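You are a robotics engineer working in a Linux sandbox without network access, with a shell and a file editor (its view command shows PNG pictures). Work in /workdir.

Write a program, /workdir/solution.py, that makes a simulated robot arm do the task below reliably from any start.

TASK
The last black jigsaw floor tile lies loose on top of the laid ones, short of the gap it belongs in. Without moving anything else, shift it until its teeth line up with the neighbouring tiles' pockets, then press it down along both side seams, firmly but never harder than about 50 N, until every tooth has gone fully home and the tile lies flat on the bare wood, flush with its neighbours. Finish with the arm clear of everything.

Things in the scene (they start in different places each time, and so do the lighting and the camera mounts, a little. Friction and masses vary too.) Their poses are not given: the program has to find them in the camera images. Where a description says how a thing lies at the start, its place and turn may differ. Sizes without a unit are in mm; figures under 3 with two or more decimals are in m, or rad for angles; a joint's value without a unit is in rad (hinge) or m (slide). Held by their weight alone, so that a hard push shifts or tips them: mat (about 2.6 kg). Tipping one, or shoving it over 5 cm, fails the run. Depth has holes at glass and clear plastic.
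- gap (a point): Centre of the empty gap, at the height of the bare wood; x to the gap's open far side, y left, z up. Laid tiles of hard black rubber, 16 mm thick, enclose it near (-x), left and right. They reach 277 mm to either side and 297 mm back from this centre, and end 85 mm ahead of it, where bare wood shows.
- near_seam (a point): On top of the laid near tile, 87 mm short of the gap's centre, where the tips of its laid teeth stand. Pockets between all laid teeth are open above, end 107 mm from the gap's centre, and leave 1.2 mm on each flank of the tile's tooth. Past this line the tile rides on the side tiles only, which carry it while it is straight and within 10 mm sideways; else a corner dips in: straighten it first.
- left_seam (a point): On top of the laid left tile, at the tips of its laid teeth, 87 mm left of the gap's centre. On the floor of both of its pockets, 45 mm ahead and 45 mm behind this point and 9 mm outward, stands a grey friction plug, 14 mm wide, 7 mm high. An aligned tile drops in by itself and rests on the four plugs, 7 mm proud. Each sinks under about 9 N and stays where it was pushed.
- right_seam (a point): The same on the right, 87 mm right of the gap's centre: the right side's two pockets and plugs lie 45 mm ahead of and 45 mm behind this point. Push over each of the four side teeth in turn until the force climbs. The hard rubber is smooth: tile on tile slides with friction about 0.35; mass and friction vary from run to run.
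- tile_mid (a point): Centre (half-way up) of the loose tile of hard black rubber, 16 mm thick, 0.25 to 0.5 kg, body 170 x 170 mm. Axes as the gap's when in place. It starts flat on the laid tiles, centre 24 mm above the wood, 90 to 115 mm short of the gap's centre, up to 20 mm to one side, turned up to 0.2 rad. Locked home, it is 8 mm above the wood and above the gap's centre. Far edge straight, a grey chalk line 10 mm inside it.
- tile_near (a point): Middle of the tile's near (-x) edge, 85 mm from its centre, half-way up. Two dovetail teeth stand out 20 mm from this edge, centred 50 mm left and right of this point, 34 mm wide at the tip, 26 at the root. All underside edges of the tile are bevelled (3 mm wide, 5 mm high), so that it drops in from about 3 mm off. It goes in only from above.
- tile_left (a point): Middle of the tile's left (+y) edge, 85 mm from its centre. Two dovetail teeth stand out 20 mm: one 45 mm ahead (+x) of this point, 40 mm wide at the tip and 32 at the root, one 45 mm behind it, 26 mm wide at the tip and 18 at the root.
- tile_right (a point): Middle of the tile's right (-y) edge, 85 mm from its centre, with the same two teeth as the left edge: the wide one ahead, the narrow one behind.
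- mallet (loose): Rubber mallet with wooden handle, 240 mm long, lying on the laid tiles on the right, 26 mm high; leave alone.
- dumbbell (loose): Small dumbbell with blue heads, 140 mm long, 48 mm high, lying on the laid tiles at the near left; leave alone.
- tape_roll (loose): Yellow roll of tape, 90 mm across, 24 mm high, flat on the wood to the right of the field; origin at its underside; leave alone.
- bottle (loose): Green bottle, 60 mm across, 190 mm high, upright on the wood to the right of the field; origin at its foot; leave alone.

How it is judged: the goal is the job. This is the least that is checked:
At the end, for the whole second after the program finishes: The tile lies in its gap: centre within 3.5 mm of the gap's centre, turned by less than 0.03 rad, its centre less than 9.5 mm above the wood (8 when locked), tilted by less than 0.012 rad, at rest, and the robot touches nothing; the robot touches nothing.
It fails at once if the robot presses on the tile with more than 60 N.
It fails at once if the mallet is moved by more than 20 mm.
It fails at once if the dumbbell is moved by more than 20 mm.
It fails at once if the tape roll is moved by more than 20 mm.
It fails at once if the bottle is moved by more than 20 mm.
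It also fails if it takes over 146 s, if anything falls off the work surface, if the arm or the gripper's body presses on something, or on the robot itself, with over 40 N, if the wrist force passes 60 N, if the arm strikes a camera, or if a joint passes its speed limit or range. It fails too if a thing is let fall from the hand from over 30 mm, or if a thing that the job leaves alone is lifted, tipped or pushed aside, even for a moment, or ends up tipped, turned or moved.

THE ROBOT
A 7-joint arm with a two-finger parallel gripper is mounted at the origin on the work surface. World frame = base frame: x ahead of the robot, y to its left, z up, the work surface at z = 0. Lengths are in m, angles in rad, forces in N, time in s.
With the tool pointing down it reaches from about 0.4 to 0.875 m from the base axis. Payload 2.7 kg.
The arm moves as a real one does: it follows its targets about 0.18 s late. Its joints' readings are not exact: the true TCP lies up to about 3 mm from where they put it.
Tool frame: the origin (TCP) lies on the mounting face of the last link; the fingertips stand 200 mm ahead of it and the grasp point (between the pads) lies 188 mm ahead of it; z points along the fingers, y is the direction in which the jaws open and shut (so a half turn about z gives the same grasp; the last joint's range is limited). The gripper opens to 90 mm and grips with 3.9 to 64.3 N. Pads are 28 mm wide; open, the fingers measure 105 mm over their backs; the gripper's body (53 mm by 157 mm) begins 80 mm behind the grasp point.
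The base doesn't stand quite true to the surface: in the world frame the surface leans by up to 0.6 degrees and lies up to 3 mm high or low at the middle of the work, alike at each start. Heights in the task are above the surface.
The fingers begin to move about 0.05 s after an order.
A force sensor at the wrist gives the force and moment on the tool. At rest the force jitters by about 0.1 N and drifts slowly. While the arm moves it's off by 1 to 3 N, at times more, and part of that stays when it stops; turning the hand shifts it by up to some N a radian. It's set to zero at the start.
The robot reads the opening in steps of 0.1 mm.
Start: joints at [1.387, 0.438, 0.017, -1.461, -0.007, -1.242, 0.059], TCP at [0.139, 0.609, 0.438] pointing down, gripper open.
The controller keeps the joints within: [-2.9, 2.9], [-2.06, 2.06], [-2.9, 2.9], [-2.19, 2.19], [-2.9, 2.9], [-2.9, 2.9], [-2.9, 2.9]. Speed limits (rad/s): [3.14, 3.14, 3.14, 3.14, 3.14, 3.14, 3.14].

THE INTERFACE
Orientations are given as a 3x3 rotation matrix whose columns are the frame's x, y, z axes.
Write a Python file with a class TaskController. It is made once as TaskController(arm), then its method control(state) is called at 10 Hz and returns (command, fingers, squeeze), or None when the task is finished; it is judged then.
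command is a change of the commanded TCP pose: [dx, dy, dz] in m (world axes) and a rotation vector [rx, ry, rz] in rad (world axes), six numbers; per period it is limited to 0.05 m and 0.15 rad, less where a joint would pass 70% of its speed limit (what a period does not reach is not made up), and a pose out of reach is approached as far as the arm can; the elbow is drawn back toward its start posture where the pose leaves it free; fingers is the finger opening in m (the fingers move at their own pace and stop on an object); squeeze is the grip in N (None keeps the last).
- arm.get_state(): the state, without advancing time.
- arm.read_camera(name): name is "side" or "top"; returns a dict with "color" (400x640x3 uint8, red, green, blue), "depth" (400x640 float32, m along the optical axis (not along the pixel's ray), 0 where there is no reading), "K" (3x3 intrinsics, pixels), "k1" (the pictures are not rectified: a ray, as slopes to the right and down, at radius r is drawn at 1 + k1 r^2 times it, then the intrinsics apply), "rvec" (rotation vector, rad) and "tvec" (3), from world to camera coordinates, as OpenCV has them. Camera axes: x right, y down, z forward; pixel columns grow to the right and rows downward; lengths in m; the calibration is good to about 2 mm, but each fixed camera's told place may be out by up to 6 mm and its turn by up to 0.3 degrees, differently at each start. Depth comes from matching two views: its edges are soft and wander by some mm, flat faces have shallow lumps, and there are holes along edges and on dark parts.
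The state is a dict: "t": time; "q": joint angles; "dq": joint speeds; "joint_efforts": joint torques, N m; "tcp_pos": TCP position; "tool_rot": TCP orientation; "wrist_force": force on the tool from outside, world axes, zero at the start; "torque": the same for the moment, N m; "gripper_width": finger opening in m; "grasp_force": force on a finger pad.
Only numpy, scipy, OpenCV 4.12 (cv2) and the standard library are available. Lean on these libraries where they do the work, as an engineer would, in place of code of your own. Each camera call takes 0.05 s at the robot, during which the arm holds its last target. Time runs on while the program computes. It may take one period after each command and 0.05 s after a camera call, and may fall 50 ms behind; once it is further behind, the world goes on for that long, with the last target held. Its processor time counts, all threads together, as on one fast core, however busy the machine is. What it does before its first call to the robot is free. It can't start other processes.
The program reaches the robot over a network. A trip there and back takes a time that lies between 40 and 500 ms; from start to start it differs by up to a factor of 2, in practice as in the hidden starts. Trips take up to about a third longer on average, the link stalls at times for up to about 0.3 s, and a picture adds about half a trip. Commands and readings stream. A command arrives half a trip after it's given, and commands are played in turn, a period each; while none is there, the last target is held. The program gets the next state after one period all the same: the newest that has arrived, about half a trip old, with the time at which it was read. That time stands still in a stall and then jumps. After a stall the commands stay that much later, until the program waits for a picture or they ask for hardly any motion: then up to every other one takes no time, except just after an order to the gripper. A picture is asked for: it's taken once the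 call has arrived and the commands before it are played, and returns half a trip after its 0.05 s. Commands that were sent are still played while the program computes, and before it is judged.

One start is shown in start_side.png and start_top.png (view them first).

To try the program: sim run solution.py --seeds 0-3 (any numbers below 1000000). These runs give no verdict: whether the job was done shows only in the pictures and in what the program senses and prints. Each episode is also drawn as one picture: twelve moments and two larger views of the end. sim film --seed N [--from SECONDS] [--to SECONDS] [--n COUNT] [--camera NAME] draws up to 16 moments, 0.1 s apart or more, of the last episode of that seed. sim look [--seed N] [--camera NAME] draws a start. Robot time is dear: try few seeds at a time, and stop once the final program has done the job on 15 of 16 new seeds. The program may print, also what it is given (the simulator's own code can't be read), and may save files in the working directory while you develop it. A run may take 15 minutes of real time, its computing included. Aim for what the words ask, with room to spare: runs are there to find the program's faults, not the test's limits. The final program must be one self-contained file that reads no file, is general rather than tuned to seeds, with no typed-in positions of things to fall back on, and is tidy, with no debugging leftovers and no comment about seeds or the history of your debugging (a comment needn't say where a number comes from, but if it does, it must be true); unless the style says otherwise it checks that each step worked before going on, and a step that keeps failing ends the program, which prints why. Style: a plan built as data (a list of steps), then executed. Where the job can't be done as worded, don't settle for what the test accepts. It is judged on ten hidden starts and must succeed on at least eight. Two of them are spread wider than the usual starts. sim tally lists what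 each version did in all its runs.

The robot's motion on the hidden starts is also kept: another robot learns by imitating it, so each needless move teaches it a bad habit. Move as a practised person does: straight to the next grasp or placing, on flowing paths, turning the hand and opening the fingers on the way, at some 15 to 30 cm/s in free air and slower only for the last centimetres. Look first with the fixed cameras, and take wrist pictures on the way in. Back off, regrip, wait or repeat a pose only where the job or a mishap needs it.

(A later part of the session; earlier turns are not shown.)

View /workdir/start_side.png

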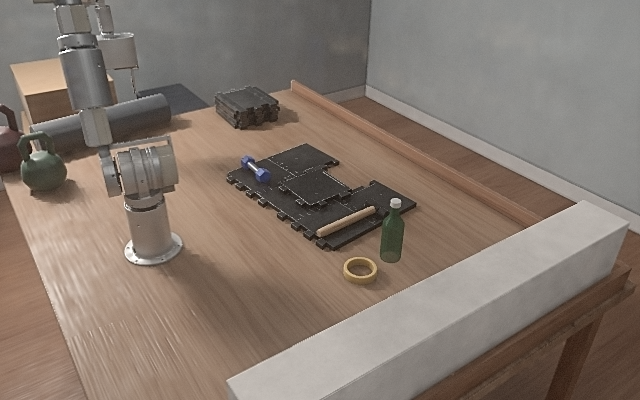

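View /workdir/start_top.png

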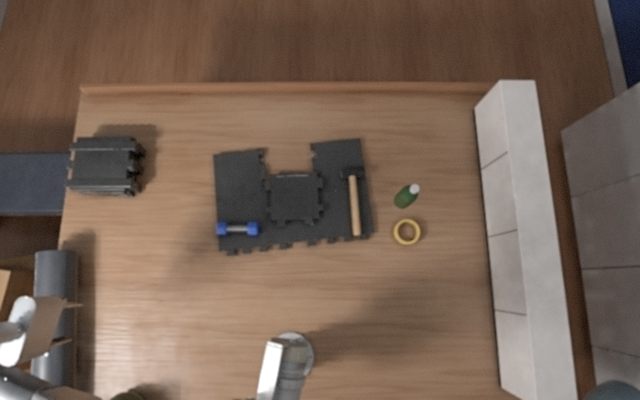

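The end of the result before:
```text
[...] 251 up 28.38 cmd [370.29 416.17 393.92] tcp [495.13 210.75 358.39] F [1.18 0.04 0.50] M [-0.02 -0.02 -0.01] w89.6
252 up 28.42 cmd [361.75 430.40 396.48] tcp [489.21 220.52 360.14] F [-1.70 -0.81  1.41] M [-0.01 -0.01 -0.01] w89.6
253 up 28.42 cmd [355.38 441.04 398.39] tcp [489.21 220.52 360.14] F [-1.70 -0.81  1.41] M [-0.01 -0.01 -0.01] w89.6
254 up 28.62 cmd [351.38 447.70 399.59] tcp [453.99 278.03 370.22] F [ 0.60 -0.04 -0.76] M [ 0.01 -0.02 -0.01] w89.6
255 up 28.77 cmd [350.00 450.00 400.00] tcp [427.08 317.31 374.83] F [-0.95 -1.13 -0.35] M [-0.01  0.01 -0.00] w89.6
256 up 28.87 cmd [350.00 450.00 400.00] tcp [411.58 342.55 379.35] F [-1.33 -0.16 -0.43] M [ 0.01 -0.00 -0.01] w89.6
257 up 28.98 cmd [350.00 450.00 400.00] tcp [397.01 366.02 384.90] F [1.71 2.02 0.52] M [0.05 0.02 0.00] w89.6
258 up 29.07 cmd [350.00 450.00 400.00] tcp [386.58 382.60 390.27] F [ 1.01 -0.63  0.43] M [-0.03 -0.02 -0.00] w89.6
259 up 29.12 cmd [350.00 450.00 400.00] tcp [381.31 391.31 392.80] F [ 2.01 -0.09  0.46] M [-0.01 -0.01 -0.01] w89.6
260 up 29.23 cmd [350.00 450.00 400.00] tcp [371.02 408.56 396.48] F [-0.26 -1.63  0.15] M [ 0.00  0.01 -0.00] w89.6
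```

View /workdir/pics/film_5_0.png

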